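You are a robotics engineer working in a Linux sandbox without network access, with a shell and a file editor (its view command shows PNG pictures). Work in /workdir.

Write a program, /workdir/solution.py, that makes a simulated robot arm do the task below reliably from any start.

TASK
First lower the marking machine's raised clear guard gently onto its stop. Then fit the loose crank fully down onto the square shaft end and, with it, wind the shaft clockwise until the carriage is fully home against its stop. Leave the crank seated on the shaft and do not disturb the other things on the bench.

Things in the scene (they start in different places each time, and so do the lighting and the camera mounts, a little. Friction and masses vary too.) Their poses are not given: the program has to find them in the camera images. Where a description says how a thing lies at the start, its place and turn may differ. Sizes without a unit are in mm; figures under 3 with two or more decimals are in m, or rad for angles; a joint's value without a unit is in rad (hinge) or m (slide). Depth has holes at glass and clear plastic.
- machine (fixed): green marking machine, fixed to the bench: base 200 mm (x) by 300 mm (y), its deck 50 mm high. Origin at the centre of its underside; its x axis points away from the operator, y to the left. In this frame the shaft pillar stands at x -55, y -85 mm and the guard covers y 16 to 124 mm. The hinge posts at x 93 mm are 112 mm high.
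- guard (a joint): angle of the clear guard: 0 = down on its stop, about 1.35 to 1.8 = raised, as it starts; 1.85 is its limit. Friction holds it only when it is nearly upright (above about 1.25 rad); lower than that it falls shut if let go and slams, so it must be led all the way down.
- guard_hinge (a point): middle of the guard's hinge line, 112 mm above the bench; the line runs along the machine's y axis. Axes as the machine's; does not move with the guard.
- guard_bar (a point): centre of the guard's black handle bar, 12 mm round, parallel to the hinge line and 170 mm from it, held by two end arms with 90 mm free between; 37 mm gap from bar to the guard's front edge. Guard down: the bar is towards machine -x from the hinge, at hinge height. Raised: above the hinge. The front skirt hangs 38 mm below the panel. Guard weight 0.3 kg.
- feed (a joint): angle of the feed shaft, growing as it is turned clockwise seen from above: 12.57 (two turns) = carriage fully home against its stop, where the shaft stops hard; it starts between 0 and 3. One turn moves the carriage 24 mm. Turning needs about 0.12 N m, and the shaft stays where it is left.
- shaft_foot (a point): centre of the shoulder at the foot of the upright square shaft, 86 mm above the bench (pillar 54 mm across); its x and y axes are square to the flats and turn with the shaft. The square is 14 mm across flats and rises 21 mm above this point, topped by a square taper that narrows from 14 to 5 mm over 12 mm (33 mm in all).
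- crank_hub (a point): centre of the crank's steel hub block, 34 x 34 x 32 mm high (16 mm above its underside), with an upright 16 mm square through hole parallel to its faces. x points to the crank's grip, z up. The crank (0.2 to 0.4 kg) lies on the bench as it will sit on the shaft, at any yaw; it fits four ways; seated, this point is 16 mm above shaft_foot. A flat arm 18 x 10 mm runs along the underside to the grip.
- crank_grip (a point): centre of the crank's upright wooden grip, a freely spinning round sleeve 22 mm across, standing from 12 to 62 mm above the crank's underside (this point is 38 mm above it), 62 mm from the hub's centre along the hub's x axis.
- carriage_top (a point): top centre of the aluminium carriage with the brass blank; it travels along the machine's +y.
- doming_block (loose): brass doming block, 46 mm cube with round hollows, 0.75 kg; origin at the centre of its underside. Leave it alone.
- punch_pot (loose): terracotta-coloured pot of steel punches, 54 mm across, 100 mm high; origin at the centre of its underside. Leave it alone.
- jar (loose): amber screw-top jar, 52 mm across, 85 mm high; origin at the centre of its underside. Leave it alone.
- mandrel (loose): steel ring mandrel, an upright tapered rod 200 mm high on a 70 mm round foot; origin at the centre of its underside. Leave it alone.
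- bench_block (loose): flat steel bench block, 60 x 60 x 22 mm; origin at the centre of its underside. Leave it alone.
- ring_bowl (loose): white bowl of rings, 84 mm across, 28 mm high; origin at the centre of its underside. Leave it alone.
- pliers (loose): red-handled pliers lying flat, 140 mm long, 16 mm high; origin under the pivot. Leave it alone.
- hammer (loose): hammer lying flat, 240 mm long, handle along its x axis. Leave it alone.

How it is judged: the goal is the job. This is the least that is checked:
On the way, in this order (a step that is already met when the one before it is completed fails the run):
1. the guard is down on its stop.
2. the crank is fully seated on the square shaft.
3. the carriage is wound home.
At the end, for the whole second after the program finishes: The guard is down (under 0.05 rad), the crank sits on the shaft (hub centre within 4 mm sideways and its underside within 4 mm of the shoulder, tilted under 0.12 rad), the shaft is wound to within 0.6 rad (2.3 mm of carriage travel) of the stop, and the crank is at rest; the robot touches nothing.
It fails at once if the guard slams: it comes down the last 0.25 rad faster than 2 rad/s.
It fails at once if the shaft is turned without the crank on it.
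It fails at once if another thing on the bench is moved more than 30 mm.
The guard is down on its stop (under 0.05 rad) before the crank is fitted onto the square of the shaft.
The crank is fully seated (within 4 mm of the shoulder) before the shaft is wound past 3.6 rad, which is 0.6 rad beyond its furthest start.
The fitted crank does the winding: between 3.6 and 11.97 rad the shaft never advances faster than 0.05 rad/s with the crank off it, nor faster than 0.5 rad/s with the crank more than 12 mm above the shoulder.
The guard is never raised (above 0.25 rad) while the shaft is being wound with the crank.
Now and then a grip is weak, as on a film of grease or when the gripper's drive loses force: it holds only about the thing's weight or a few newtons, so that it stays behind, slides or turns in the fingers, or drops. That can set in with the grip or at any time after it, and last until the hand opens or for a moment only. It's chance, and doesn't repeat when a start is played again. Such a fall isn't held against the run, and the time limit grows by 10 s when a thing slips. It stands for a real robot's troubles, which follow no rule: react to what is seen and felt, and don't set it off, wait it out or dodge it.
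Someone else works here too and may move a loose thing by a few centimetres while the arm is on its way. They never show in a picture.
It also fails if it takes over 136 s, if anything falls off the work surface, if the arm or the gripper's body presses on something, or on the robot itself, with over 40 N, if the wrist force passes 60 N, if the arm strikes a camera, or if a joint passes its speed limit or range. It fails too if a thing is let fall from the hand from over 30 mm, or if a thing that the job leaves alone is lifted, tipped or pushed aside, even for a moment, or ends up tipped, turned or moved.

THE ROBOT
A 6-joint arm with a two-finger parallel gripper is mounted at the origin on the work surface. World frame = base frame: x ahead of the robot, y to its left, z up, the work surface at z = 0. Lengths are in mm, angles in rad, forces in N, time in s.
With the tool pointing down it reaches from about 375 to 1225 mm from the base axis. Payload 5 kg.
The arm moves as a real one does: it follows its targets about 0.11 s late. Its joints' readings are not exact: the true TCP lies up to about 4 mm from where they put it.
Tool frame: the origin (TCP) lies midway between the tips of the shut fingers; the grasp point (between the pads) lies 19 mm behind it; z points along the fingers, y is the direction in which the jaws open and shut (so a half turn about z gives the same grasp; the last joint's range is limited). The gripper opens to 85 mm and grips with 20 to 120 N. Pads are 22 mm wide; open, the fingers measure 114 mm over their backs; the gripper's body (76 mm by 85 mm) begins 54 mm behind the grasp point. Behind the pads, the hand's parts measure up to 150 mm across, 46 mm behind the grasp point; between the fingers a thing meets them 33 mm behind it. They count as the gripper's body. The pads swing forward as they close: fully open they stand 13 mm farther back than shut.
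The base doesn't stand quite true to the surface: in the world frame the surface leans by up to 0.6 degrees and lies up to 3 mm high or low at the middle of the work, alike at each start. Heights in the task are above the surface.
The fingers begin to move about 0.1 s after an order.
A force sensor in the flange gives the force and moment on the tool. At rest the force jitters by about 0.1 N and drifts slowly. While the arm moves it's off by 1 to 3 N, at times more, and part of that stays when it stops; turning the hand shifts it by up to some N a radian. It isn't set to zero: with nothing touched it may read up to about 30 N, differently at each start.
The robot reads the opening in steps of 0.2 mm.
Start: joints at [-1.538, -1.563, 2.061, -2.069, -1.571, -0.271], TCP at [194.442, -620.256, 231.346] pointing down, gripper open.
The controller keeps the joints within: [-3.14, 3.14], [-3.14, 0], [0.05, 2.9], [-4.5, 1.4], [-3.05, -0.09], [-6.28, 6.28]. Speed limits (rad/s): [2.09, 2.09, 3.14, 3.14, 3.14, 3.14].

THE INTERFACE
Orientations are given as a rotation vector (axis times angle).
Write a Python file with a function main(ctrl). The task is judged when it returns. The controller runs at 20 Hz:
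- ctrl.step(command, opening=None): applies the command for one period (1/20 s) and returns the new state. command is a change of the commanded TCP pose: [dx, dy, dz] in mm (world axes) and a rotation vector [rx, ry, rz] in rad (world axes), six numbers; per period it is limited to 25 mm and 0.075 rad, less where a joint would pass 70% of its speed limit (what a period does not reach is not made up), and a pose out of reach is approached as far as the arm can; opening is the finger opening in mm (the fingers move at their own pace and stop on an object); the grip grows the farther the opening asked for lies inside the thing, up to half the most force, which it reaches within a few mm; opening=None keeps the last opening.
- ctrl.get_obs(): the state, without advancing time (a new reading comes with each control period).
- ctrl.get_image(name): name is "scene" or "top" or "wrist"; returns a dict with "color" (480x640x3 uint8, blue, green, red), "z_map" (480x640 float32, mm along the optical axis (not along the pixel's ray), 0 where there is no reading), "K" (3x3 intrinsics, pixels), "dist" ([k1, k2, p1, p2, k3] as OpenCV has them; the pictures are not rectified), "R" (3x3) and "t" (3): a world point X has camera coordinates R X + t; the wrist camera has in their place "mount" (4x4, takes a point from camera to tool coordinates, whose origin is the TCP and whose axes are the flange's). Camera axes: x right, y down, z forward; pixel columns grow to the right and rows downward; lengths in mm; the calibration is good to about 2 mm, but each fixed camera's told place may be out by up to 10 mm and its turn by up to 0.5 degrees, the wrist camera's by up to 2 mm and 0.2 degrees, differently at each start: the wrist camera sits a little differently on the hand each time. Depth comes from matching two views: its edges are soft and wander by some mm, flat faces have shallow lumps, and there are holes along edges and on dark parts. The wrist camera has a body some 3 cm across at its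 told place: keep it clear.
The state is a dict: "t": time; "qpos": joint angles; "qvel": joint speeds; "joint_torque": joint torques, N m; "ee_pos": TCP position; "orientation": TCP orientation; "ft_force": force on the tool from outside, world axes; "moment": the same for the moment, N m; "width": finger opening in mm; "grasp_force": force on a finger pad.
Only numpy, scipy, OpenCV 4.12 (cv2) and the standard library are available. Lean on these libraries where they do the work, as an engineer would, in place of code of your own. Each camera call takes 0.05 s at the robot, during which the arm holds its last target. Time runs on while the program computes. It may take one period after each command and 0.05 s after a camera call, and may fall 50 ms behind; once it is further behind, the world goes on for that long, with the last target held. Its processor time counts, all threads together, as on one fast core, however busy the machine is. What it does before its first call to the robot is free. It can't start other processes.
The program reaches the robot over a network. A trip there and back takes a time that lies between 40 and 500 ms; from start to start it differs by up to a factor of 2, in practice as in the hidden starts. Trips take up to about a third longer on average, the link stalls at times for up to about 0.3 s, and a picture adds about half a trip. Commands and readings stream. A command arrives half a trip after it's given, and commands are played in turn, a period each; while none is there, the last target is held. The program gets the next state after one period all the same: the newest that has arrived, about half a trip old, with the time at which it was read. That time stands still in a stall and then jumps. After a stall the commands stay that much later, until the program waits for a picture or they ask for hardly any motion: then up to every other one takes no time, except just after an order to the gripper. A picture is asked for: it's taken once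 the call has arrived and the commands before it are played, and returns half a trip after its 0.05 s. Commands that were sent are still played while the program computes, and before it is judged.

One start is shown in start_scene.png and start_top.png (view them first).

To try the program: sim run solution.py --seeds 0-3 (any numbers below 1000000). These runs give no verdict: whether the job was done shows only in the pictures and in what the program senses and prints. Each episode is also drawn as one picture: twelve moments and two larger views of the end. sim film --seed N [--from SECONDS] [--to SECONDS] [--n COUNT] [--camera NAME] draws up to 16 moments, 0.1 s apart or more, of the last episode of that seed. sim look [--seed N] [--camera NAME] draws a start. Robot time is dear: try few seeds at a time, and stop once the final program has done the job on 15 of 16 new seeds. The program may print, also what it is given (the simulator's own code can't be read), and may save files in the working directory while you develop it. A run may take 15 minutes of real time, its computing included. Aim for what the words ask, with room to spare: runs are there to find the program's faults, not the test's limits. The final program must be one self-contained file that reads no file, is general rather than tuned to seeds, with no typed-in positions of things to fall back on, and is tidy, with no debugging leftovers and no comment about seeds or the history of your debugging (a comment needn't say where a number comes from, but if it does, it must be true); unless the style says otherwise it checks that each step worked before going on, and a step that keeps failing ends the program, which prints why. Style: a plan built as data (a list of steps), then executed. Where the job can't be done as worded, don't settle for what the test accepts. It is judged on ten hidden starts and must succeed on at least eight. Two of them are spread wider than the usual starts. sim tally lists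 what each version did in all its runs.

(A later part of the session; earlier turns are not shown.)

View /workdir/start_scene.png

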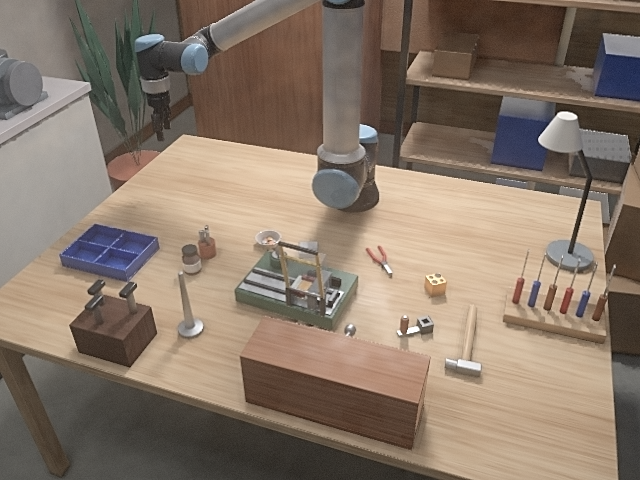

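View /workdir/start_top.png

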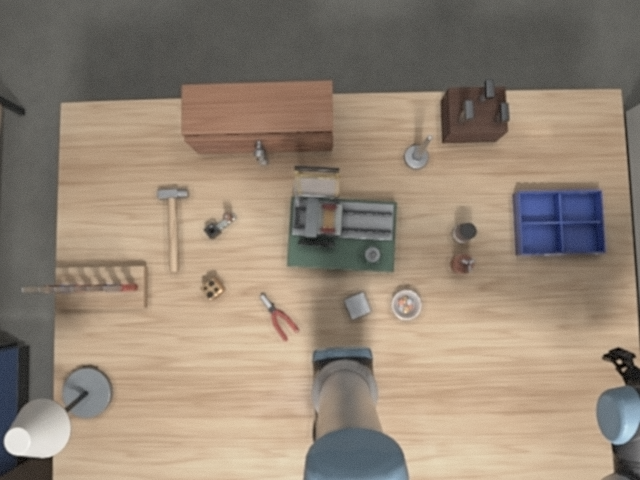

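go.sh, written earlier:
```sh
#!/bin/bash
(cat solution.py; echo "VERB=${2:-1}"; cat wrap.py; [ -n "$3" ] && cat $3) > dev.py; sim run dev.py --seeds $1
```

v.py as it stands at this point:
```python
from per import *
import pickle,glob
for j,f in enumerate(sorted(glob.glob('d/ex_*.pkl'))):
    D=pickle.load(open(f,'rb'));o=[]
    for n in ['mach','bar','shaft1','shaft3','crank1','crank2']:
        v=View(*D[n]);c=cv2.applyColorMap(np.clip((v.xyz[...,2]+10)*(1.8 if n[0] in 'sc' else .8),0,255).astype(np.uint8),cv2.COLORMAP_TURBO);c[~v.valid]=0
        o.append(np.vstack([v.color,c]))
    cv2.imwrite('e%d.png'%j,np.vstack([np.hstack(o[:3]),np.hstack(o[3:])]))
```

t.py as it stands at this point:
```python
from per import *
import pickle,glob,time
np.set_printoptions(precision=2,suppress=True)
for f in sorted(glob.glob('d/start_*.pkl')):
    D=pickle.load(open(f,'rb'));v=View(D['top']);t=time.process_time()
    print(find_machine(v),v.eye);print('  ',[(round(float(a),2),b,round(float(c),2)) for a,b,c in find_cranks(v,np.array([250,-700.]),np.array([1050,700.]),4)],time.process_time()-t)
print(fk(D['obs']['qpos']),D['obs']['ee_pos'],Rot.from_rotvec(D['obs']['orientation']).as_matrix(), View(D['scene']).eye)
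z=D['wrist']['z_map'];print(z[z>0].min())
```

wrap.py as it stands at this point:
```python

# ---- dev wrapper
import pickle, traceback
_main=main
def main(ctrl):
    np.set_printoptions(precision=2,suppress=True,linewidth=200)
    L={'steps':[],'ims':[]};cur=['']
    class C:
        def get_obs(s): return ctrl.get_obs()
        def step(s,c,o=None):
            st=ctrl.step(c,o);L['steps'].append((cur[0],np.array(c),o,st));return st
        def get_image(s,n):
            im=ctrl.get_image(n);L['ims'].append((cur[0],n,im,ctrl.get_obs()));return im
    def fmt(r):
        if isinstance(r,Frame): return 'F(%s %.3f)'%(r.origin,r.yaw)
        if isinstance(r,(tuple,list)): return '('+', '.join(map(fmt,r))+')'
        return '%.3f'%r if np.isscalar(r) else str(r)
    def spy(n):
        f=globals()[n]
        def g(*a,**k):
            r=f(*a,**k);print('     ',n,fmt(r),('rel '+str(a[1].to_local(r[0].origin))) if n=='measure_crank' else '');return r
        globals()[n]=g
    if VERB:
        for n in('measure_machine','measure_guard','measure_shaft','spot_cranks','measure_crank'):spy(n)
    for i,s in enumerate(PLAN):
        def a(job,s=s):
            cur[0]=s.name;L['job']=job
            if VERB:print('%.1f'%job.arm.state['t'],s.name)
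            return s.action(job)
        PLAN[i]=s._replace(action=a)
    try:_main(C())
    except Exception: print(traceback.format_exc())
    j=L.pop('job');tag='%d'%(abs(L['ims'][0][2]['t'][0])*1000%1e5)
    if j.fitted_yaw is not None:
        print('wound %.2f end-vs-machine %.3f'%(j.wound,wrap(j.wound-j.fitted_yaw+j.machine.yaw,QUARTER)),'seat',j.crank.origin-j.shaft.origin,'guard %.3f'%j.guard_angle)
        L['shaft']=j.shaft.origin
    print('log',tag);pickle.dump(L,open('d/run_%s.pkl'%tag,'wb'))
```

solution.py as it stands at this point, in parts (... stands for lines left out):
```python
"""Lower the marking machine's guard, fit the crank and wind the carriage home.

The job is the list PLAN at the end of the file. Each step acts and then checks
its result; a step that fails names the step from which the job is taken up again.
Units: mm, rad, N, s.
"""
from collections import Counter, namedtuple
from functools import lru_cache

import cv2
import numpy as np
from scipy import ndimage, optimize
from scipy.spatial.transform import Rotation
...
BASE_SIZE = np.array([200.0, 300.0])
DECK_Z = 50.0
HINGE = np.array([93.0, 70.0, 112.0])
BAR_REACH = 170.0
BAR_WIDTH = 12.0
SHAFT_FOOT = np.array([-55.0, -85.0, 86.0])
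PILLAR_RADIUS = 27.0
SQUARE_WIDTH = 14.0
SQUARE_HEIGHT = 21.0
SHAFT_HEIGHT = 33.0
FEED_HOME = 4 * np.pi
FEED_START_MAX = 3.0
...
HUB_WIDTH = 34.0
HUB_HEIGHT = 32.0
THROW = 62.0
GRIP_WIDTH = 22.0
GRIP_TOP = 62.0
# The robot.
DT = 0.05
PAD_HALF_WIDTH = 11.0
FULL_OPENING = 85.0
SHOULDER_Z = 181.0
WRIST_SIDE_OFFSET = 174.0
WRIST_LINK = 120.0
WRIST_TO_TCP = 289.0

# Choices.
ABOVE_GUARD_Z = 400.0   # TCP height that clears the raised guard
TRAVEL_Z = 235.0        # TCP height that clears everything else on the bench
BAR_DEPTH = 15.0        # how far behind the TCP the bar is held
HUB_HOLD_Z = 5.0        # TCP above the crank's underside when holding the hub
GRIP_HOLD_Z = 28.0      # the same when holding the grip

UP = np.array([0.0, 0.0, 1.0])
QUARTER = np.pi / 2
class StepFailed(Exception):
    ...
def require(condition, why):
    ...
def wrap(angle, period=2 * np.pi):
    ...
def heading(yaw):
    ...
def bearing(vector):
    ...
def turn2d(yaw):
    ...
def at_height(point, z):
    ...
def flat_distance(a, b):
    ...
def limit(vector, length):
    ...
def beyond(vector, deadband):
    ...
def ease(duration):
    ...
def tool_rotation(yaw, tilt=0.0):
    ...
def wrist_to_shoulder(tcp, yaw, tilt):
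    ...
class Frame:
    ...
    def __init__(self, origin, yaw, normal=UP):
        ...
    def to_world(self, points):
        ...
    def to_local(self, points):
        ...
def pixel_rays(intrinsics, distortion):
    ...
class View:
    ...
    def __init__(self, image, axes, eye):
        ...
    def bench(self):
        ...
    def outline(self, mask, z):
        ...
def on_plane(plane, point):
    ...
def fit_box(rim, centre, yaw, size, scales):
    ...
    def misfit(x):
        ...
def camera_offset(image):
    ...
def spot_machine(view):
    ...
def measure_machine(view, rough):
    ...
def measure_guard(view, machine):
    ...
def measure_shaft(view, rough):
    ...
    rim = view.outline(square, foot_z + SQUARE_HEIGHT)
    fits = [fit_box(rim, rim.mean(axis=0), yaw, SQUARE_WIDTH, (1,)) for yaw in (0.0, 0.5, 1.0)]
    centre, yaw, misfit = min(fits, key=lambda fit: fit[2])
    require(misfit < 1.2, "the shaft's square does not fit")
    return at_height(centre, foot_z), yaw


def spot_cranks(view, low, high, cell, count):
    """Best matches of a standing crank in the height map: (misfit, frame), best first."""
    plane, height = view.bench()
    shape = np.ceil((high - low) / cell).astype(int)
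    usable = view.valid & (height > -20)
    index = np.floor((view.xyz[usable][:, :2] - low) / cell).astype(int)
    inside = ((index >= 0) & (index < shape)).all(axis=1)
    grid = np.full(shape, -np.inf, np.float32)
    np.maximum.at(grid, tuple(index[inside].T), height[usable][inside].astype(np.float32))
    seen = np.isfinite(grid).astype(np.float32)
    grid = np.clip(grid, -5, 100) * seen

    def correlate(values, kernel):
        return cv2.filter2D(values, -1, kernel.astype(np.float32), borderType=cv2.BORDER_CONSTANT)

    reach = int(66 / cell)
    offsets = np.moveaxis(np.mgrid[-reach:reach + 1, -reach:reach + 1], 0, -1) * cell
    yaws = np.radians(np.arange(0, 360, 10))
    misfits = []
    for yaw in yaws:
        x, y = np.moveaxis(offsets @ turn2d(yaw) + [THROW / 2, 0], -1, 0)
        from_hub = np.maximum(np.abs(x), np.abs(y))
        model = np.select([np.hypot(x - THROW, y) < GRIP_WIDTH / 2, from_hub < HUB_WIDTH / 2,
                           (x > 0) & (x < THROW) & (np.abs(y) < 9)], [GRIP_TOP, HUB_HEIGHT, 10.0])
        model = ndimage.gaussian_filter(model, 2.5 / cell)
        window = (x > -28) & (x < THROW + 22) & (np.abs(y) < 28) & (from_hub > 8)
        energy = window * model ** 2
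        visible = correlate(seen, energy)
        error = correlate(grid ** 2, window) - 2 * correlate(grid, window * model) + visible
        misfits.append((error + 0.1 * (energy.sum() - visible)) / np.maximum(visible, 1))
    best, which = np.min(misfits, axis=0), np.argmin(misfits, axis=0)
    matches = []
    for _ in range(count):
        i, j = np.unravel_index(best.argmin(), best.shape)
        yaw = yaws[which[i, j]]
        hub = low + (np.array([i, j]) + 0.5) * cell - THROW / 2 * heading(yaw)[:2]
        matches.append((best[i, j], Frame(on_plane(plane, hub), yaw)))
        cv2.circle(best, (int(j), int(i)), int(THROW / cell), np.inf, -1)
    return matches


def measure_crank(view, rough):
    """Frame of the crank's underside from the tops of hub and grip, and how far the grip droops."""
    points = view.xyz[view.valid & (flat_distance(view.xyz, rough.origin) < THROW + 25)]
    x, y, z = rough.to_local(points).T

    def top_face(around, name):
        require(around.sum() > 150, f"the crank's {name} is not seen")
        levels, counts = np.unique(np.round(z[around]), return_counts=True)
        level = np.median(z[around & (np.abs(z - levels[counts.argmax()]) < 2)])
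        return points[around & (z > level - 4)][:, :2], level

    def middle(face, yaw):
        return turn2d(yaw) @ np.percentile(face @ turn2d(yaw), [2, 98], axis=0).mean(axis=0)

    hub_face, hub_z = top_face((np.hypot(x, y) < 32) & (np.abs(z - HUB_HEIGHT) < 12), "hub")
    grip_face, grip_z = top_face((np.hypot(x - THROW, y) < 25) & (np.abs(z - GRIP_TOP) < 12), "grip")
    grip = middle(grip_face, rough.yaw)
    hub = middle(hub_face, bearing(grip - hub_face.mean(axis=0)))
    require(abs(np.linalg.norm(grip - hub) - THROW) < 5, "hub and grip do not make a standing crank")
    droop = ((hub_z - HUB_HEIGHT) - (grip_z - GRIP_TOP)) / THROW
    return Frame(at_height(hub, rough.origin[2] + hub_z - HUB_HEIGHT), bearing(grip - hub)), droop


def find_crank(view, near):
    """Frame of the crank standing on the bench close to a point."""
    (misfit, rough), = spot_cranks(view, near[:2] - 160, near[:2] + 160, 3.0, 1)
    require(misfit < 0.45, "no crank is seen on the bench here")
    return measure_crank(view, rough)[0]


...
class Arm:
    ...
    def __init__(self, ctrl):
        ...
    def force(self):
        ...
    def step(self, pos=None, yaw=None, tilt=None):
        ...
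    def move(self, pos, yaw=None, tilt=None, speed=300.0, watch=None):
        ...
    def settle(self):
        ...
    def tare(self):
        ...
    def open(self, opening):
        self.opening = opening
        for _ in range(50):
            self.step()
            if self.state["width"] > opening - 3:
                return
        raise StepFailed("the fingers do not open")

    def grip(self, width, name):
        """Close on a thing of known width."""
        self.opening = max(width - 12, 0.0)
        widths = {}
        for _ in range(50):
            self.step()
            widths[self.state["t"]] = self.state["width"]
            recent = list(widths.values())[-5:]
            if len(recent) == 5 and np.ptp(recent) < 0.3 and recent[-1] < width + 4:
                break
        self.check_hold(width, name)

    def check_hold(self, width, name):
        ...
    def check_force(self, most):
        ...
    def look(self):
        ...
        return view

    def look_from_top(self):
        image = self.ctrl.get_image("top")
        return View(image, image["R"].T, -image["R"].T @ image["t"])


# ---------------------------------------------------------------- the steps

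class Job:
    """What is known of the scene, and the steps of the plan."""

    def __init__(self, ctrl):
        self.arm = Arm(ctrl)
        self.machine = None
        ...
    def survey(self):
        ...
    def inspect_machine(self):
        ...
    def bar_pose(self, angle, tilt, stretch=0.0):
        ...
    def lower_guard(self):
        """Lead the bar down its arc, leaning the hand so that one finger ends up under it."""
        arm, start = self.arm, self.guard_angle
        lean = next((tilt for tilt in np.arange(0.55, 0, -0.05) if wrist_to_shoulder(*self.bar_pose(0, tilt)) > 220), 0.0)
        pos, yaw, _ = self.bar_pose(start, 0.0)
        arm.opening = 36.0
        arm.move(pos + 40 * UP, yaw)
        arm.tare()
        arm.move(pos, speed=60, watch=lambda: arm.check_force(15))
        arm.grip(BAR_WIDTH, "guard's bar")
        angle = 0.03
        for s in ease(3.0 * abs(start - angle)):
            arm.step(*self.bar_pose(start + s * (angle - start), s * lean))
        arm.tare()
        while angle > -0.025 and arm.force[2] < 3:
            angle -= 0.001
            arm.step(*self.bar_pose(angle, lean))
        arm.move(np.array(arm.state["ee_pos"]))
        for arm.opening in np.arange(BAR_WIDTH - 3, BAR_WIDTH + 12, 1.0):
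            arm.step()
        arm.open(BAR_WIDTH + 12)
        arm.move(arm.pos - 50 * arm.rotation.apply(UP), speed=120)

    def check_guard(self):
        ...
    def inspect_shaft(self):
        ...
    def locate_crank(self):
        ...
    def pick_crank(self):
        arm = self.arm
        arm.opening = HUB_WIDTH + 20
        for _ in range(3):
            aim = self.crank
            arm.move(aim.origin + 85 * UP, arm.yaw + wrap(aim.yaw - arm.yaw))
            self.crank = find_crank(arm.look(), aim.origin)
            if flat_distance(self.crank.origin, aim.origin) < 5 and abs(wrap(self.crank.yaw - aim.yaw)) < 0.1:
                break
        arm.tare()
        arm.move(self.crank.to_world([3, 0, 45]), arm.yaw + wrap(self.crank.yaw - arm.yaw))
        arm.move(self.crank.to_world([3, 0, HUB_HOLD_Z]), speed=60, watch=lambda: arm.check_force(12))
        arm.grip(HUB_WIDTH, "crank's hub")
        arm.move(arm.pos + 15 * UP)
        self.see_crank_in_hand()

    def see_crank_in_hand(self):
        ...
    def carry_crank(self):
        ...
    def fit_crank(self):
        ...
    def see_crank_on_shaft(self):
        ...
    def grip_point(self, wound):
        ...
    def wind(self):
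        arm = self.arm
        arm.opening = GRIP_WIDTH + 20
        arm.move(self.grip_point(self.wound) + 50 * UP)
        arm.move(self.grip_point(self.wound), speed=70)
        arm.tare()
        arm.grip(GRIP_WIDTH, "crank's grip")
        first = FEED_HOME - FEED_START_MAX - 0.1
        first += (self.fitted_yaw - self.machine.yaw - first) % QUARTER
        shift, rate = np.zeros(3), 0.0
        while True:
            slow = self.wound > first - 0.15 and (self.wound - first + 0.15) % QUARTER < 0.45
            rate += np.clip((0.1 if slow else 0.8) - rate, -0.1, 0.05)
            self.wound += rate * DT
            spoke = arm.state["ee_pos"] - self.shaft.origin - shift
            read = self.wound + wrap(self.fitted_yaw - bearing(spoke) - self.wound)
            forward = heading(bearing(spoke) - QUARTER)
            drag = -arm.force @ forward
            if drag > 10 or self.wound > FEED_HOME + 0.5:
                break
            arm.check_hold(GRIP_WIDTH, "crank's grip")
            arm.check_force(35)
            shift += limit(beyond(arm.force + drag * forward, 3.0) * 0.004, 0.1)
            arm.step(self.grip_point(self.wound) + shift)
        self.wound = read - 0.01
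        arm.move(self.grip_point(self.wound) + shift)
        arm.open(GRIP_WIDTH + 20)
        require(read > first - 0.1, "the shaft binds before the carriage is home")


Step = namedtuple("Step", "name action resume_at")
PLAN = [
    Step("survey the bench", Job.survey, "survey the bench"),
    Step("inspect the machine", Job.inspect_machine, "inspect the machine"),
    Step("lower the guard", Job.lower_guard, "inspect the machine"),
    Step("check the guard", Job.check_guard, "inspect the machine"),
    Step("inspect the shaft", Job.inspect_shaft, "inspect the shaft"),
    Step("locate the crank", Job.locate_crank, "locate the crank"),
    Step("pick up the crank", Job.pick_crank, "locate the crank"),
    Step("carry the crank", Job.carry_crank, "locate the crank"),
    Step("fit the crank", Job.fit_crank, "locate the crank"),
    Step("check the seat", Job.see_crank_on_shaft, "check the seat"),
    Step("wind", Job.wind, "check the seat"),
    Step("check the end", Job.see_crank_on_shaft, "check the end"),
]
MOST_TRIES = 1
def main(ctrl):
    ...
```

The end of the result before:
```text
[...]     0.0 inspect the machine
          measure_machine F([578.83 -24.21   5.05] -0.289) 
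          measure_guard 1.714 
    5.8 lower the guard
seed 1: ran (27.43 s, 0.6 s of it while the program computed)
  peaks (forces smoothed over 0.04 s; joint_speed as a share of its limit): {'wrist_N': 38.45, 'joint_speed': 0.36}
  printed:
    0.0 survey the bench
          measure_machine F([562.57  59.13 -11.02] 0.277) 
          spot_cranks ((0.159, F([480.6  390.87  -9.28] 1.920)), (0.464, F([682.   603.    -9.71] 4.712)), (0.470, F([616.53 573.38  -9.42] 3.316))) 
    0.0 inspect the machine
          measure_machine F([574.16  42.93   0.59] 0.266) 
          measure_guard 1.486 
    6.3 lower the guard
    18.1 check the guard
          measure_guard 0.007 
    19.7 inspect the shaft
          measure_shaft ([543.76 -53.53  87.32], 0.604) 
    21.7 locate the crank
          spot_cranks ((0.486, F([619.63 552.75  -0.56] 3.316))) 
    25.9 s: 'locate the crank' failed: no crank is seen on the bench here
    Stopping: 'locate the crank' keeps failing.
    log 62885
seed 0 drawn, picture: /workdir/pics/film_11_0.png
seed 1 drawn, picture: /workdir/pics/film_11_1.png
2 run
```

```bash
cd /workdir; cat > lg.py <<'E'
import pickle,sys,numpy as np,cv2
np.set_printoptions(precision=1,suppress=True,linewidth=200,floatmode='fixed')
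L=pickle.load(open('d/run_%s.pkl'%sys.argv[1],'rb'))
if len(sys.argv)>2:
    a,b,k=float(sys.argv[2]),float(sys.argv[3]),int(sys.argv[4]);S=[s for s in L['steps'] if a<=s[3]['t']<=b];f0=S[0][3]['ft_force'];m0=S[0][3]['moment']
    for n,c,o,s in S[::k]:print(n[:5],'%.2f'%s['t'],s['ee_pos'],s['ft_force']-f0,(s['moment']-m0)*10,'%.0f %.1f %.0f'%(o,s['width'],s['grasp_force']))
ims=[cv2.resize(i[2]['color'],(480,360)) for i in L['ims']]
while len(ims)%4:ims.append(ims[0]*0)
cv2.imwrite('a.png',np.vstack([np.hstack(ims[i:i+4]) for i in range(0,len(ims),4)]))
E
python3 lg.py 62885 8.5 18 3
```

View /workdir/a.png

View /workdir/pics/film_11_0.png

```text
lower 8.50 [631.9 132.8 284.1] [0.0 0.0 0.0] [0.0 0.0 0.0] 36 36.0 0
lower 8.65 [631.9 132.8 275.8] [-0.5 -0.0 -0.2] [-0.1  0.1  0.0] 0 36.0 0
lower 8.72 [631.8 132.8 272.4] [-0.1  0.1 -0.6] [-0.1  0.1 -0.1] 0 36.0 0
lower 8.93 [631.8 132.8 266.9] [-0.7  0.0 -0.2] [-0.0  0.0 -0.1] 0 36.0 0
lower 9.10 [631.9 132.8 266.4] [-0.4  0.0 -0.3] [-0.0 -0.0 -0.0] 0 20.2 0
lower 9.22 [632.0 132.8 266.6] [-0.3  0.5  2.0] [ 0.7  0.6 -0.1] 0 10.0 62
lower 9.40 [632.0 132.9 266.6] [-0.4  0.5  1.9] [ 1.0  1.0 -0.1] 0 10.0 62
lower 9.51 [632.0 132.8 266.6] [-0.5  0.5  1.9] [ 0.9  0.9 -0.1] 0 10.0 62
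lower 9.68 [632.0 132.8 266.6] [-0.4  0.7  1.9] [ 1.0  1.0 -0.2] 0 10.0 62
lower 9.83 [631.8 132.8 266.6] [0.1 0.1 1.7] [ 0.2 -0.7 -0.1] 0 10.0 62
lower 9.99 [630.6 132.4 266.4] [ 0.5 -0.8  0.2] [-1.8 -3.2 -0.1] 0 10.0 62
lower 10.14 [628.0 131.7 266.2] [ 2.5 -1.0  0.6] [-1.1 -7.1 -0.2] 0 10.0 62
lower 10.28 [624.6 130.7 265.8] [ 3.7 -0.6 -0.9] [  0.2 -12.3  -0.1] 0 10.0 62
lower 10.45 [619.8 129.4 265.1] [ 5.3  0.5 -1.8] [  2.1 -20.2  -0.2] 0 10.0 62
lower 10.57 [615.9 128.3 264.5] [4.2 0.8 1.8] [  3.0 -18.1  -0.2] 0 10.0 62
lower 10.72 [608.7 126.4 263.3] [2.9 1.0 6.6] [  5.3 -13.4  -0.4] 0 10.0 62
lower 10.90 [599.3 123.8 261.1] [3.2 1.4 4.6] [  4.7 -15.3  -0.3] 0 10.0 61
lower 11.05 [590.1 121.3 258.1] [2.4 1.5 6.5] [  5.7 -14.4  -0.5] 0 10.0 62
lower 11.20 [580.3 118.6 254.3] [-3.1  0.6 12.5] [ 3.3  1.6 -0.6] 0 10.0 62
lower 11.34 [570.6 115.9 249.8] [2.9 2.1 4.5] [  4.5 -15.6  -0.3] 0 10.0 62
lower 11.48 [560.6 113.1 244.4] [1.3 1.2 6.8] [ 4.6 -9.1 -0.6] 0 10.0 62
lower 11.65 [548.9 109.9 236.9] [3.6 0.3 2.6] [  5.1 -18.4  -0.4] 0 10.0 62
lower 11.79 [539.1 107.2 229.6] [3.4 1.4 3.2] [  5.5 -17.7  -0.5] 0 10.0 62
lower 11.88 [533.6 105.7 224.9] [-2.7  0.1  7.0] [ 1.5 -1.3 -0.6] 0 10.0 62
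lower 12.08 [520.4 102.1 212.1] [-0.8  0.2  4.6] [ 2.1 -3.1 -0.6] 0 10.0 62
lower 12.25 [511.0  99.4 200.9] [1.1 1.2 5.2] [ 4.5 -9.1 -1.0] 0 10.0 62
lower 12.38 [504.2  97.5 191.6] [0.7 1.1 4.1] [ 4.9 -8.1 -1.3] 0 10.0 62
lower 12.54 [497.1  95.6 180.3] [0.1 2.2 4.4] [ 7.7 -9.5 -2.2] 0 10.0 61
lower 12.67 [492.3  94.3 171.4] [3.5 3.5 5.4] [ 10.4 -15.6  -2.7] 0 10.0 60
lower 12.78 [488.6  93.2 163.2] [3.7 3.7 2.3] [ 12.5 -20.1  -3.2] 0 10.0 59
lower 12.96 [484.2  92.0 151.5] [8.1 6.5 1.9] [ 18.0 -30.5  -4.7] 0 10.0 59
lower 13.09 [481.7  91.2 143.1] [10.2  8.9  0.3] [ 22.4 -37.5  -6.1] 0 10.0 59
lower 13.24 [479.6  90.6 134.4] [14.0 10.3  0.3] [ 27.4 -44.2  -8.0] 0 10.0 59
lower 13.45 [477.9  90.1 124.0] [16.3 12.4  1.2] [ 34.2 -52.0 -10.7] 0 10.0 59
lower 13.59 [477.2  89.8 118.1] [17.7 13.5  0.9] [ 37.6 -54.9 -12.5] 0 10.0 59
lower 13.72 [476.8  89.7 113.5] [19.4 16.0  0.9] [ 40.7 -58.3 -13.9] 0 10.0 59
lower 13.89 [476.6  89.6 109.2] [20.3 16.6  1.8] [ 43.2 -59.8 -15.3] 0 10.0 59
lower 14.03 [476.5  89.6 106.9] [21.4 17.7  2.3] [ 44.8 -61.2 -16.2] 0 10.0 59
lower 14.20 [476.5  89.6 105.7] [21.6 18.1  3.2] [ 45.3 -61.0 -16.6] 0 10.0 59
lower 14.32 [476.5  89.6 105.5] [21.1 17.9  3.1] [ 45.2 -60.5 -16.6] 0 10.0 59
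lower 14.48 [476.5  89.6 105.5] [21.1 18.1  3.0] [ 45.3 -60.5 -16.6] 0 10.0 59
lower 14.64 [476.5  89.6 105.5] [21.1 18.1  3.2] [ 45.2 -60.5 -16.6] 0 10.0 59
lower 14.78 [476.5  89.6 105.5] [21.2 17.9  3.3] [ 45.2 -60.5 -16.6] 0 10.0 59
lower 14.95 [476.5  89.6 105.5] [21.3 18.0  3.1] [ 45.2 -60.6 -16.6] 0 10.0 59
lower 15.08 [476.5  89.6 105.5] [21.2 17.9  3.2] [ 45.2 -60.4 -16.6] 0 10.0 59
lower 15.25 [476.4  89.6 105.5] [21.2 18.1  3.0] [ 45.2 -60.6 -16.6] 0 10.0 59
lower 15.39 [476.5  89.6 105.5] [21.0 17.9  3.2] [ 45.2 -60.3 -16.7] 0 10.0 59
lower 15.49 [476.5  89.6 105.3] [21.7 17.9  2.8] [ 45.5 -61.2 -16.7] 0 10.0 59
lower 15.66 [476.5  89.5 104.8] [21.4 18.0  2.6] [ 45.4 -61.5 -16.6] 0 10.0 59
lower 15.78 [476.5  89.5 104.4] [21.5 18.1  2.4] [ 45.5 -61.4 -16.5] 0 10.0 59
lower 15.98 [476.5  89.5 103.7] [21.0 18.0  3.0] [ 45.4 -61.1 -16.6] 0 10.0 59
lower 16.14 [476.5  89.5 103.3] [19.0 18.2 10.5] [ 44.0 -46.2 -18.1] 0 10.0 59
lower 16.30 [476.5  89.5 103.0] [15.5 18.4 20.6] [ 39.1 -22.6 -19.4] 0 10.0 60
lower 16.45 [476.5  89.4 102.8] [12.0 18.8 31.8] [ 36.3   2.2 -21.7] 11 10.0 61
lower 16.57 [476.7  89.6 103.0] [ 5.5 14.3 22.5] [ 29.1   4.1 -17.9] 14 10.0 60
lower 16.70 [476.8  89.8 103.4] [1.7 6.3 2.6] [ 17.2 -15.6  -7.9] 17 10.0 58
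lower 16.88 [476.6  89.7 103.3] [2.0 2.5 0.4] [  7.5 -12.9  -2.6] 20 12.0 2
lower 16.99 [476.5  89.5 103.3] [0.9 0.4 0.1] [  2.9 -10.6  -0.1] 23 14.0 0
lower 17.19 [476.5  89.5 103.3] [0.9 0.6 0.2] [  2.9 -10.6  -0.1] 24 18.0 0
lower 17.32 [476.5  89.5 103.3] [0.9 0.6 0.4] [  2.8 -10.6   0.0] 24 20.9 0
lower 17.50 [476.5  89.5 103.3] [1.0 0.6 0.2] [  2.9 -10.6  -0.2] 24 23.8 0
lower 17.62 [476.5  89.5 103.3] [0.8 0.6 0.3] [  2.9 -10.5  -0.1] 24 24.0 0
lower 17.79 [476.5  89.5 103.3] [1.0 0.5 0.1] [  2.8 -10.5  -0.1] 24 24.0 0
lower 17.91 [477.4  89.8 104.9] [ 0.9  0.5 -0.7] [  2.8 -10.5  -0.1] 24 24.0 0
```

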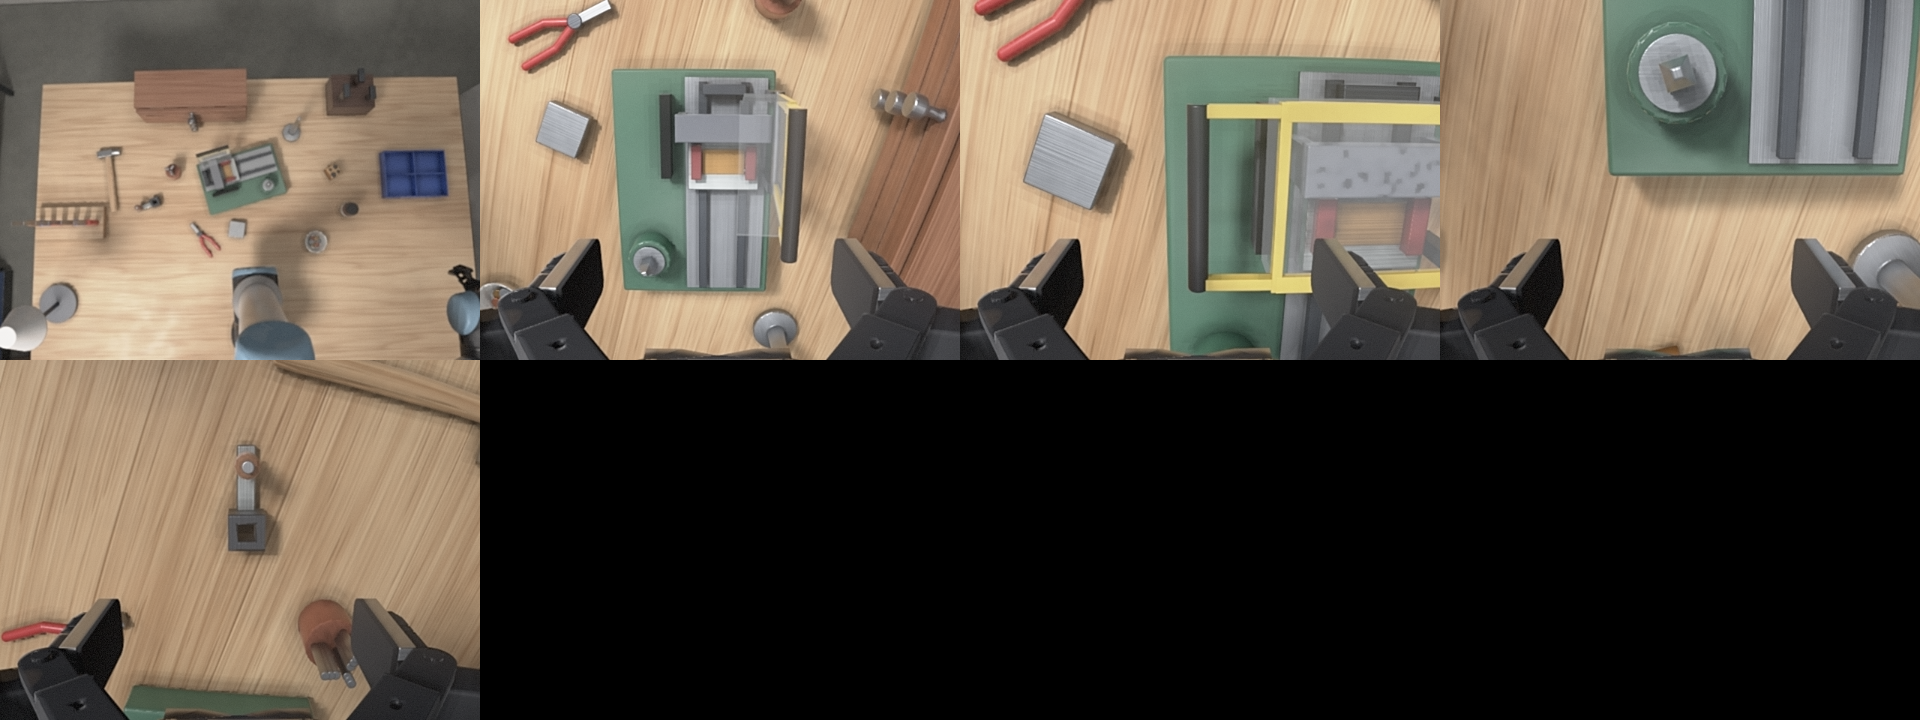

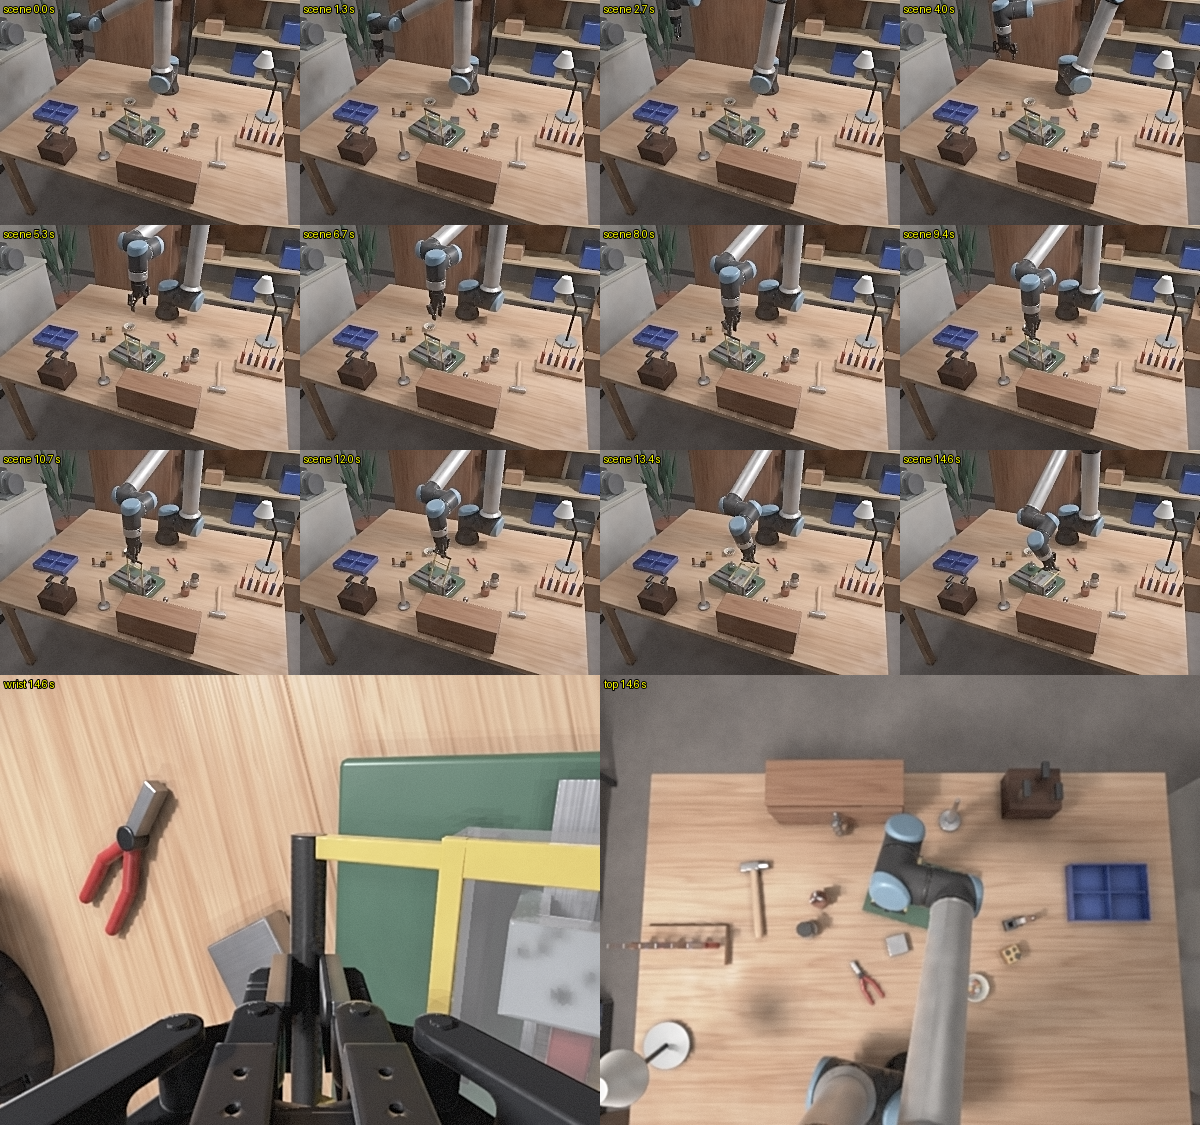

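```bash
cd /workdir; python3 - <<'E'
s=open('solution.py').read()
old=s[s.index("    grid = np.full(shape, -np.inf"):s.index("    def correlate")]
new='''    cells = np.ravel_multi_index(index[inside].T, shape)
    hits = np.bincount(cells, minlength=shape.prod()).reshape(shape)
    total = np.bincount(cells, np.minimum(height[usable][inside], 100), shape.prod()).reshape(shape)
    grid = (total / np.maximum(hits, 1)).astype(np.float32)
    seen = (hits > 0).astype(np.float32)

'''
open('solution.py','w').write(s.replace(old,new))
E
cat > t5.py <<'E'
from solution import *
import pickle,glob
def wv(im,st):
    class C:
        get_obs=lambda s:st
        step=lambda s,a,b:st
        get_image=lambda s,n:im
    return Arm(C()).look()
def tv(im): return View(im,im["R"].T,-im["R"].T@im["t"])
pr=lambda r:print([(round(float(m),2),f.origin.round().tolist(),round(float(f.yaw),2)) for m,f in r])
if __name__=='__main__':
    L=pickle.load(open('d/run_62885.pkl','rb'));V=[L['ims'][-1][2:]]
    for f in sorted(glob.glob('d/ex_*.pkl')):
        D=pickle.load(open(f,'rb'));V+=[D['crank1'],D['crank2']]
    for im,st in V:
        v=wv(im,st);p=st['ee_pos'][:2];r=spot_cranks(v,p-160,p+160,3.,2);pr(r)
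        try: c,d=measure_crank(v,r[0][1]);print('   ',c.origin,c.yaw,d)
        except StepFailed as e:print(e)
    for f in sorted(glob.glob('d/start_*.pkl')):
        pr(spot_cranks(tv(pickle.load(open(f,'rb'))['top']),np.array([200.0, -750.0]), np.array([1050.0, 750.0]), 4.0, 3))
E
python3 t5.py
```

```text
[(0.09, [498.0, 371.0, 0.0], 1.92), (0.46, [599.0, 553.0, -1.0], 3.32)]
    [4.95936495e+02 3.74437126e+02 6.77795410e-02] 1.9202462939791118 -0.0012396535565775636
[(0.34, [496.0, 375.0, 0.0], 1.92), (0.45, [537.0, 548.0, -0.0], 3.32)]
    [4.97027110e+02 3.73173318e+02 2.80059814e-01] 1.9173596504437658 -0.0009238950667843315
[(0.28, [496.0, 375.0, 0.0], 1.92), (0.53, [444.0, 556.0, -0.0], 5.93)]
    [4.96999758e+02 3.73573705e+02 4.62677002e-01] 1.92898678608515 0.00015529509513608871
[(0.14, [541.0, -408.0, 2.0], 5.59), (0.23, [636.0, -487.0, 3.0], 2.44)]
    [ 538.91014343 -407.5371852     2.08432007] -0.6819427689225074 -0.0037267131190146167
[(0.16, [541.0, -408.0, 2.0], 5.59), (0.21, [636.0, -487.0, 3.0], 2.44)]
    [ 539.18917678 -407.55005578    2.1713562 ] -0.6790397781969408 -0.0014199287660660283
[(0.14, [478.0, -314.0, 5.0], 5.06), (0.33, [521.0, -432.0, 5.0], 1.92)]
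    [ 481.21031232 -315.22028467    4.38032532] -1.2776089603090184 -0.009240427324848791
[(0.17, [478.0, -314.0, 4.0], 5.06), (0.21, [521.0, -432.0, 5.0], 1.92)]
    [ 481.25564044 -315.57252874    4.08802795] -1.2712305026089745 -0.005960772114415322
[(0.22, [486.0, 397.0, -9.0], 2.09), (0.46, [682.0, 603.0, -10.0], 4.71), (0.46, [573.0, 565.0, -9.0], 3.32)]
[(0.3, [521.0, -353.0, -0.0], 4.89), (0.43, [535.0, 535.0, -7.0], 3.49), (0.47, [595.0, 555.0, -8.0], 3.49)]
[(0.19, [483.0, -311.0, 5.0], 5.06), (0.39, [534.0, -423.0, 5.0], 2.09), (0.44, [521.0, 485.0, 4.0], 3.32)]
[(0.3, [534.0, -392.0, 9.0], 5.41), (0.43, [617.0, 529.0, 8.0], 3.32), (0.47, [515.0, -677.0, 10.0], 4.54)]
[(0.19, [543.0, -236.0, -12.0], 5.76), (0.44, [519.0, 515.0, -12.0], 3.49), (0.47, [523.0, 515.0, -12.0], 0.17)]
[(0.24, [487.0, 296.0, -7.0], 0.0), (0.46, [659.0, -681.0, -6.0], 4.54), (0.47, [578.0, -631.0, -6.0], 1.57)]
```

```bash
cd /workdir; python3 - <<'E'
s=open('solution.py').read()
old=s[s.index("def spot_cranks"):s.index("def measure_crank")]
new='''def spot_cranks(view, low, high, cell, blur, count):
    """Best matches of a standing crank in the height map: (score up to 1, frame), best first.

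    blur is how much lower than they are small tops may read in this camera."""
    plane, height = view.bench()
    shape = np.ceil((high - low) / cell).astype(int)
    usable = view.valid & (height > -20)
    index = np.floor((view.xyz[usable][:, :2] - low) / cell).astype(int)
    inside = ((index >= 0) & (index < shape)).all(axis=1)
    cells = np.ravel_multi_index(index[inside].T, shape)
    hits = np.bincount(cells, minlength=shape.prod()).reshape(shape)
    grid = np.bincount(cells, height[usable][inside], shape.prod()).reshape(shape) / np.maximum(hits, 1)
    seen = (hits > 0).astype(np.float32)

    def between(lowest, highest):
        return seen * np.clip(1 + np.minimum(grid - lowest, highest - grid) / 4, 0, 1).astype(np.float32)

    def share(layer, region):
        agree, total = (cv2.filter2D(values, -1, np.float32(region / region.sum()), borderType=cv2.BORDER_CONSTANT)
                        for values in (layer, seen))
        return (agree + 0.02) / (total + 0.1)

    hub_top = between(HUB_HEIGHT - blur, HUB_HEIGHT + 3)
    grip_top = between(GRIP_TOP - 2 * blur, GRIP_TOP + 5)
    arm_top = between(4, 12 + blur)
    bench = between(-20, 4 + blur / 2)
    reach = int(66 / cell)
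    offsets = np.moveaxis(np.mgrid[-reach:reach + 1, -reach:reach + 1], 0, -1) * cell
    yaws = np.radians(np.arange(0, 360, 10))
    scores = []
    for yaw in yaws:
        x, y = np.moveaxis(offsets @ turn2d(yaw) + [THROW / 2, 0], -1, 0)
        from_hub = np.maximum(np.abs(x), np.abs(y))
        scores.append(share(hub_top, (from_hub > 9) & (from_hub < 15))
                      * share(grip_top, np.hypot(x - THROW, y) < 8)
                      * share(arm_top, (x > 24) & (x < 40) & (np.abs(y) < 6))
                      * share(bench, (from_hub > 23) & (from_hub < 30) & ((x < 0) | (np.abs(y) > 15))))
    best, which = np.max(scores, axis=0), np.argmax(scores, axis=0)
    matches = []
    for _ in range(count):
        i, j = np.unravel_index(best.argmax(), best.shape)
        yaw = yaws[which[i, j]]
        hub = low + (np.array([i, j]) + 0.5) * cell - THROW / 2 * heading(yaw)[:2]
        matches.append((best[i, j], Frame(on_plane(plane, hub), yaw)))
        cv2.circle(best, (int(j), int(i)), int(THROW / cell), 0, -1)
    return matches


'''
s=s.replace(old,new).replace("(misfit, rough), = spot_cranks(view, near[:2] - 160, near[:2] + 160, 3.0, 1)","(score, rough), = spot_cranks(view, near[:2] - 160, near[:2] + 160, cell=3.0, blur=4, count=1)").replace("misfit < 0.45","score > 0.15").replace("750.0]), 4.0, 3)","750.0]), cell=4.0, blur=11, count=3)")
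open('solution.py','w').write(s)
E
sed -i 's/3.,2)/3.,4,2)/; s/4.0, 3)/4.0,11, 3)/' t5.py; time python3 t5.py | grep -v '^ '
```

```text
[(0.57, [498.0, 374.0, 0.0], 1.92), (0.06, [632.0, 214.0, 1.0], 1.4)]
[(0.57, [496.0, 375.0, 0.0], 1.92), (0.03, [334.0, 456.0, -0.0], 1.92)]
[(0.73, [496.0, 375.0, 0.0], 1.92), (0.05, [551.0, 510.0, 0.0], 2.44)]
[(0.69, [538.0, -405.0, 2.0], 5.59), (0.05, [498.0, -548.0, 4.0], 0.0)]
[(0.7, [538.0, -405.0, 2.0], 5.59), (0.05, [498.0, -522.0, 3.0], 6.11)]
[(0.62, [481.0, -314.0, 5.0], 5.06), (0.04, [669.0, -206.0, 4.0], 2.62)]
[(0.65, [478.0, -314.0, 4.0], 5.06), (0.03, [357.0, -266.0, 4.0], 3.84)]
[(0.42, [486.0, 397.0, -9.0], 2.09), (0.22, [697.0, 120.0, -12.0], 3.67), (0.14, [661.0, 229.0, -11.0], 3.32)]
[(0.53, [521.0, -357.0, -0.0], 4.89), (0.16, [403.0, -27.0, -2.0], 6.11), (0.14, [663.0, -5.0, -4.0], 4.54)]
[(0.47, [483.0, -311.0, 5.0], 5.06), (0.17, [449.0, 63.0, 5.0], 5.93), (0.15, [465.0, -312.0, 5.0], 3.14)]
[(0.38, [534.0, -392.0, 9.0], 5.41), (0.21, [759.0, 73.0, 9.0], 2.79), (0.14, [587.0, -503.0, 9.0], 1.75)]
[(0.57, [543.0, -236.0, -12.0], 5.76), (0.15, [541.0, 344.0, -12.0], 3.67), (0.14, [770.0, 9.0, -14.0], 1.05)]
[(0.68, [487.0, 296.0, -7.0], 0.0), (0.14, [710.0, 44.0, -8.0], 4.01), (0.1, [491.0, -121.0, -7.0], 0.17)]

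real	0m7.343s
user	0m7.776s
sys	0m0.125s
```

```bash
cd /workdir; python3 - <<'E'
s=open('solution.py').read()
s=s.replace("from collections import Counter, namedtuple","from collections import Counter, deque, namedtuple")
s=s.replace("WRIST_TO_TCP = 289.0\n","WRIST_TO_TCP = 289.0\nSTIFFNESS = 40.0        # N/mm, roughly, of the hand against something rigid\n")
s=s.replace('''# ---------------------------------------------------------------- the steps
''','''class Yielding:
    """Steps the arm along a path while giving way to the forces across it.

    Readings come late, so each is paired with the shift that was in use where it
    was taken; this keeps the correction stable however long the delay is."""

    def __init__(self, arm, deadband):
        self.arm, self.deadband = arm, deadband
        self.shift = np.zeros(3)
        self.past = deque([np.r_[arm.pos, self.shift]], maxlen=30)

    def step(self, direction, pos, yaw=None, tilt=None):
        """direction is that of the path where the last reading was taken."""
        arm, past = self.arm, np.array(self.past)
        shift_then = past[np.linalg.norm(past[:, :3] - arm.state["ee_pos"], axis=1).argmin(), 3:]
        error = shift_then - self.shift + beyond(across(arm.force, direction), self.deadband) / STIFFNESS
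        self.shift = self.shift + limit(0.4 * across(error, direction), 0.3)
        arm.step(pos + self.shift, yaw, tilt)
        self.past.append(np.r_[arm.pos, self.shift])

    def pace(self):
        """Share of full speed: the path slows down while the force is high."""
        return np.clip(1 - (np.linalg.norm(self.arm.force) - 10) / 12, 0.1, 1)


# ---------------------------------------------------------------- the steps
''')
s=s.replace('''def ease(''','''def across(vector, direction):
    return vector - (vector @ direction) * direction


def ease(''')
s=s.replace('''    def grip(self, width, name):
        """Close on a thing of known width."""
        self.opening = max(width - 12, 0.0)''','''    def grip(self, width, squeeze, name):
        """Close on a thing of known width, asking for squeeze mm less than that."""
        self.opening = width - squeeze''')
s=s.replace('arm.grip(HUB_WIDTH, ','arm.grip(HUB_WIDTH, 12, ').replace('arm.grip(GRIP_WIDTH, ','arm.grip(GRIP_WIDTH, 2.5, ')
old=s[s.index('        arm.grip(BAR_WIDTH,'):s.index('        for arm.opening in')]
s=s.replace(old,'''        arm.grip(BAR_WIDTH, 2.5, "guard's bar")
        path, angle, rate, free_force = Yielding(arm, deadband=2.0), start, 0.0, np.inf
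        while angle > -0.03:
            rate = min(rate + 0.03, 0.35 * path.pace(), max(1.5 * (angle - 0.025), 0.012))
            angle -= rate * DT
            bar = self.machine.to_local(arm.state["ee_pos"] - BAR_DEPTH * arm.rotation.apply(UP)) - HINGE
            lifting = self.machine.axes @ [bar[2], 0, -bar[0]] / np.hypot(bar[0], bar[2])
            if bar[2] > 7:
                free_force = arm.force @ lifting
            elif arm.force @ lifting > min(free_force, 6) + 4:
                break
            arm.check_force(40)
            path.step(lifting, *self.bar_pose(angle, lean * np.clip((start - angle) / max(start, 1), 0, 1)))
        arm.move(np.array(arm.state["ee_pos"]))
''')
old=s[s.index('        shift, rate = np.zeros(3), 0.0'):s.index('        arm.open(GRIP_WIDTH + 20)')]
s=s.replace(old,'''        path, rate = Yielding(arm, deadband=2.0), 0.0
        while True:
            slow = self.wound > first - 0.15 and (self.wound - first + 0.15) % QUARTER < 0.45
            rate += np.clip((0.05 if slow else 0.7 * path.pace()) - rate, -0.1, 0.05)
            self.wound += rate * DT
            spoke = arm.state["ee_pos"] - self.shaft.origin - path.shift
            read = self.wound + wrap(self.fitted_yaw - bearing(spoke) - self.wound)
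            forward = heading(bearing(spoke) - QUARTER)
            if -arm.force @ forward > 10 or self.wound > FEED_HOME + 0.5:
                break
            arm.check_hold(GRIP_WIDTH, "crank's grip")
            arm.check_force(35)
            path.step(forward, self.grip_point(self.wound))
        self.wound = read - 0.01
        arm.move(self.grip_point(self.wound) + path.shift)
''')
open('solution.py','w').write(s)
s=open('wrap.py').read().replace("except Exception:","except BaseException:")
open('wrap.py','w').write(s)
E
./go.sh 0-1
```

```text
seed 0: ran (87.93 s, 1.52 s of it while the program computed)
  peaks (forces smoothed over 0.04 s; joint_speed as a share of its limit): {'wrist_N': 53.43, 'joint_speed': 0.37}
  printed:
    0.0 survey the bench
          measure_machine F([583.8  -20.55   4.45] -0.302) 
          spot_cranks ((0.525, F([ 483.4  -310.87    5.24] 5.061)), (0.171, F([439.    32.     5.14] 0.000)), (0.127, F([ 461.   -316.      5.36] 3.142))) 
    0.0 inspect the machine
          measure_machine F([578.85 -24.21   5.07] -0.289) 
          measure_guard 1.716 
    6.5 lower the guard
    27.4 check the guard
          measure_guard -0.010 
    29.3 inspect the shaft
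          measure_shaft ([502.72 -91.5   89.39], 0.128) 
    31.5 locate the crank
          spot_cranks ((0.616, F([ 479.29 -314.24    4.99] 5.061))) 
          measure_crank (F([ 481.24 -315.41    4.7 ] -1.277), -0.011) rel [ 1.76  1.42 -0.29]
    36.1 pick up the crank
          spot_cranks ((0.597, F([ 480.13 -312.78    4.1 ] 5.061))) 
          measure_crank (F([ 481.22 -315.62    3.94] -1.276), -0.006) rel [ 3.04  0.05 -0.16]
          measure_crank (F([ 481.08 -315.53   17.93] -1.277), -0.004) rel [-0.13 -0.1  -1.01]
    43.4 carry the crank
          measure_crank (F([502.59 -91.64 131.34] -1.443), -0.004) rel [ 0.12 -0.15 -1.05]
    47.9 fit the crank
    57.5 check the seat
          measure_crank (F([502.53 -91.87  89.54] -1.447), -0.008) rel [ 0.34 -0.24  0.15]
    59.4 wind
    84.1 check the end
          measure_crank (F([503.73 -91.35  89.6 ] 1.137), 0.003) rel [ 0.65 -0.79  0.2 ]
    Done: guard down, crank seated, carriage home.
    wound 9.99 end-vs-machine 0.145 seat [1.01 0.15 0.2 ] guard -0.010
    log 39023
seed 1: ran (84.98 s, 1.47 s of it while the program computed)
  peaks (forces smoothed over 0.04 s; joint_speed as a share of its limit): {'wrist_N': 45.9, 'joint_speed': 0.36}
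  printed:
    0.0 survey the bench
          measure_machine F([562.57  59.13 -11.02] 0.277) 
          spot_cranks ((0.415, F([484.6  394.87  -9.29] 1.920)), (0.280, F([693.75 115.93 -11.6 ] 3.840)), (0.151, F([403.47  85.38  -9.96] 6.109))) 
    0.0 inspect the machine
          measure_machine F([574.26  42.28   0.58] 0.267) 
          measure_guard 1.487 
    6.8 lower the guard
    19.5 check the guard
          measure_guard 0.006 
    21.1 inspect the shaft
          measure_shaft ([543.98 -53.64  87.3 ], 0.573) 
    23.1 locate the crank
          spot_cranks ((0.673, F([495.71 372.24   0.22] 1.920))) 
          measure_crank (F([496.26 373.72   0.09] 1.918), -0.002) rel [ 1.2  -1.03 -0.12]
    27.3 pick up the crank
          spot_cranks ((0.576, F([495.37 372.09   0.38] 1.920))) 
          measure_crank (F([496.37 374.08   0.44] 1.923), 0.004) rel [ 1.53 -1.62  0.06]
          measure_crank (F([495.93 374.48  15.11] 1.924), 0.005) rel [ 0.52  0.27 -0.33]
    34.2 carry the crank
          measure_crank (F([543.37 -52.99 129.94] 2.145), 0.004) rel [ 0.87  0.16 -0.36]
    39.6 fit the crank
    47.3 check the seat
          measure_crank (F([543.14 -53.57  87.46] 2.143), 0.003) rel [0.51 0.67 0.17]
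    49.0 wind
    81.6 check the end
          measure_crank (F([543.58 -53.33  87.38] -3.002), -0.003) rel [ 0.38 -0.32  0.08]
    Done: guard down, crank seated, carriage home.
    wound 11.43 end-vs-machine 0.127 seat [-0.39  0.31  0.08] guard 0.006
    log 62885
seed 0 drawn, picture: /workdir/pics/film_13_0.png
seed 1 drawn, picture: /workdir/pics/film_13_1.png
2 run
```

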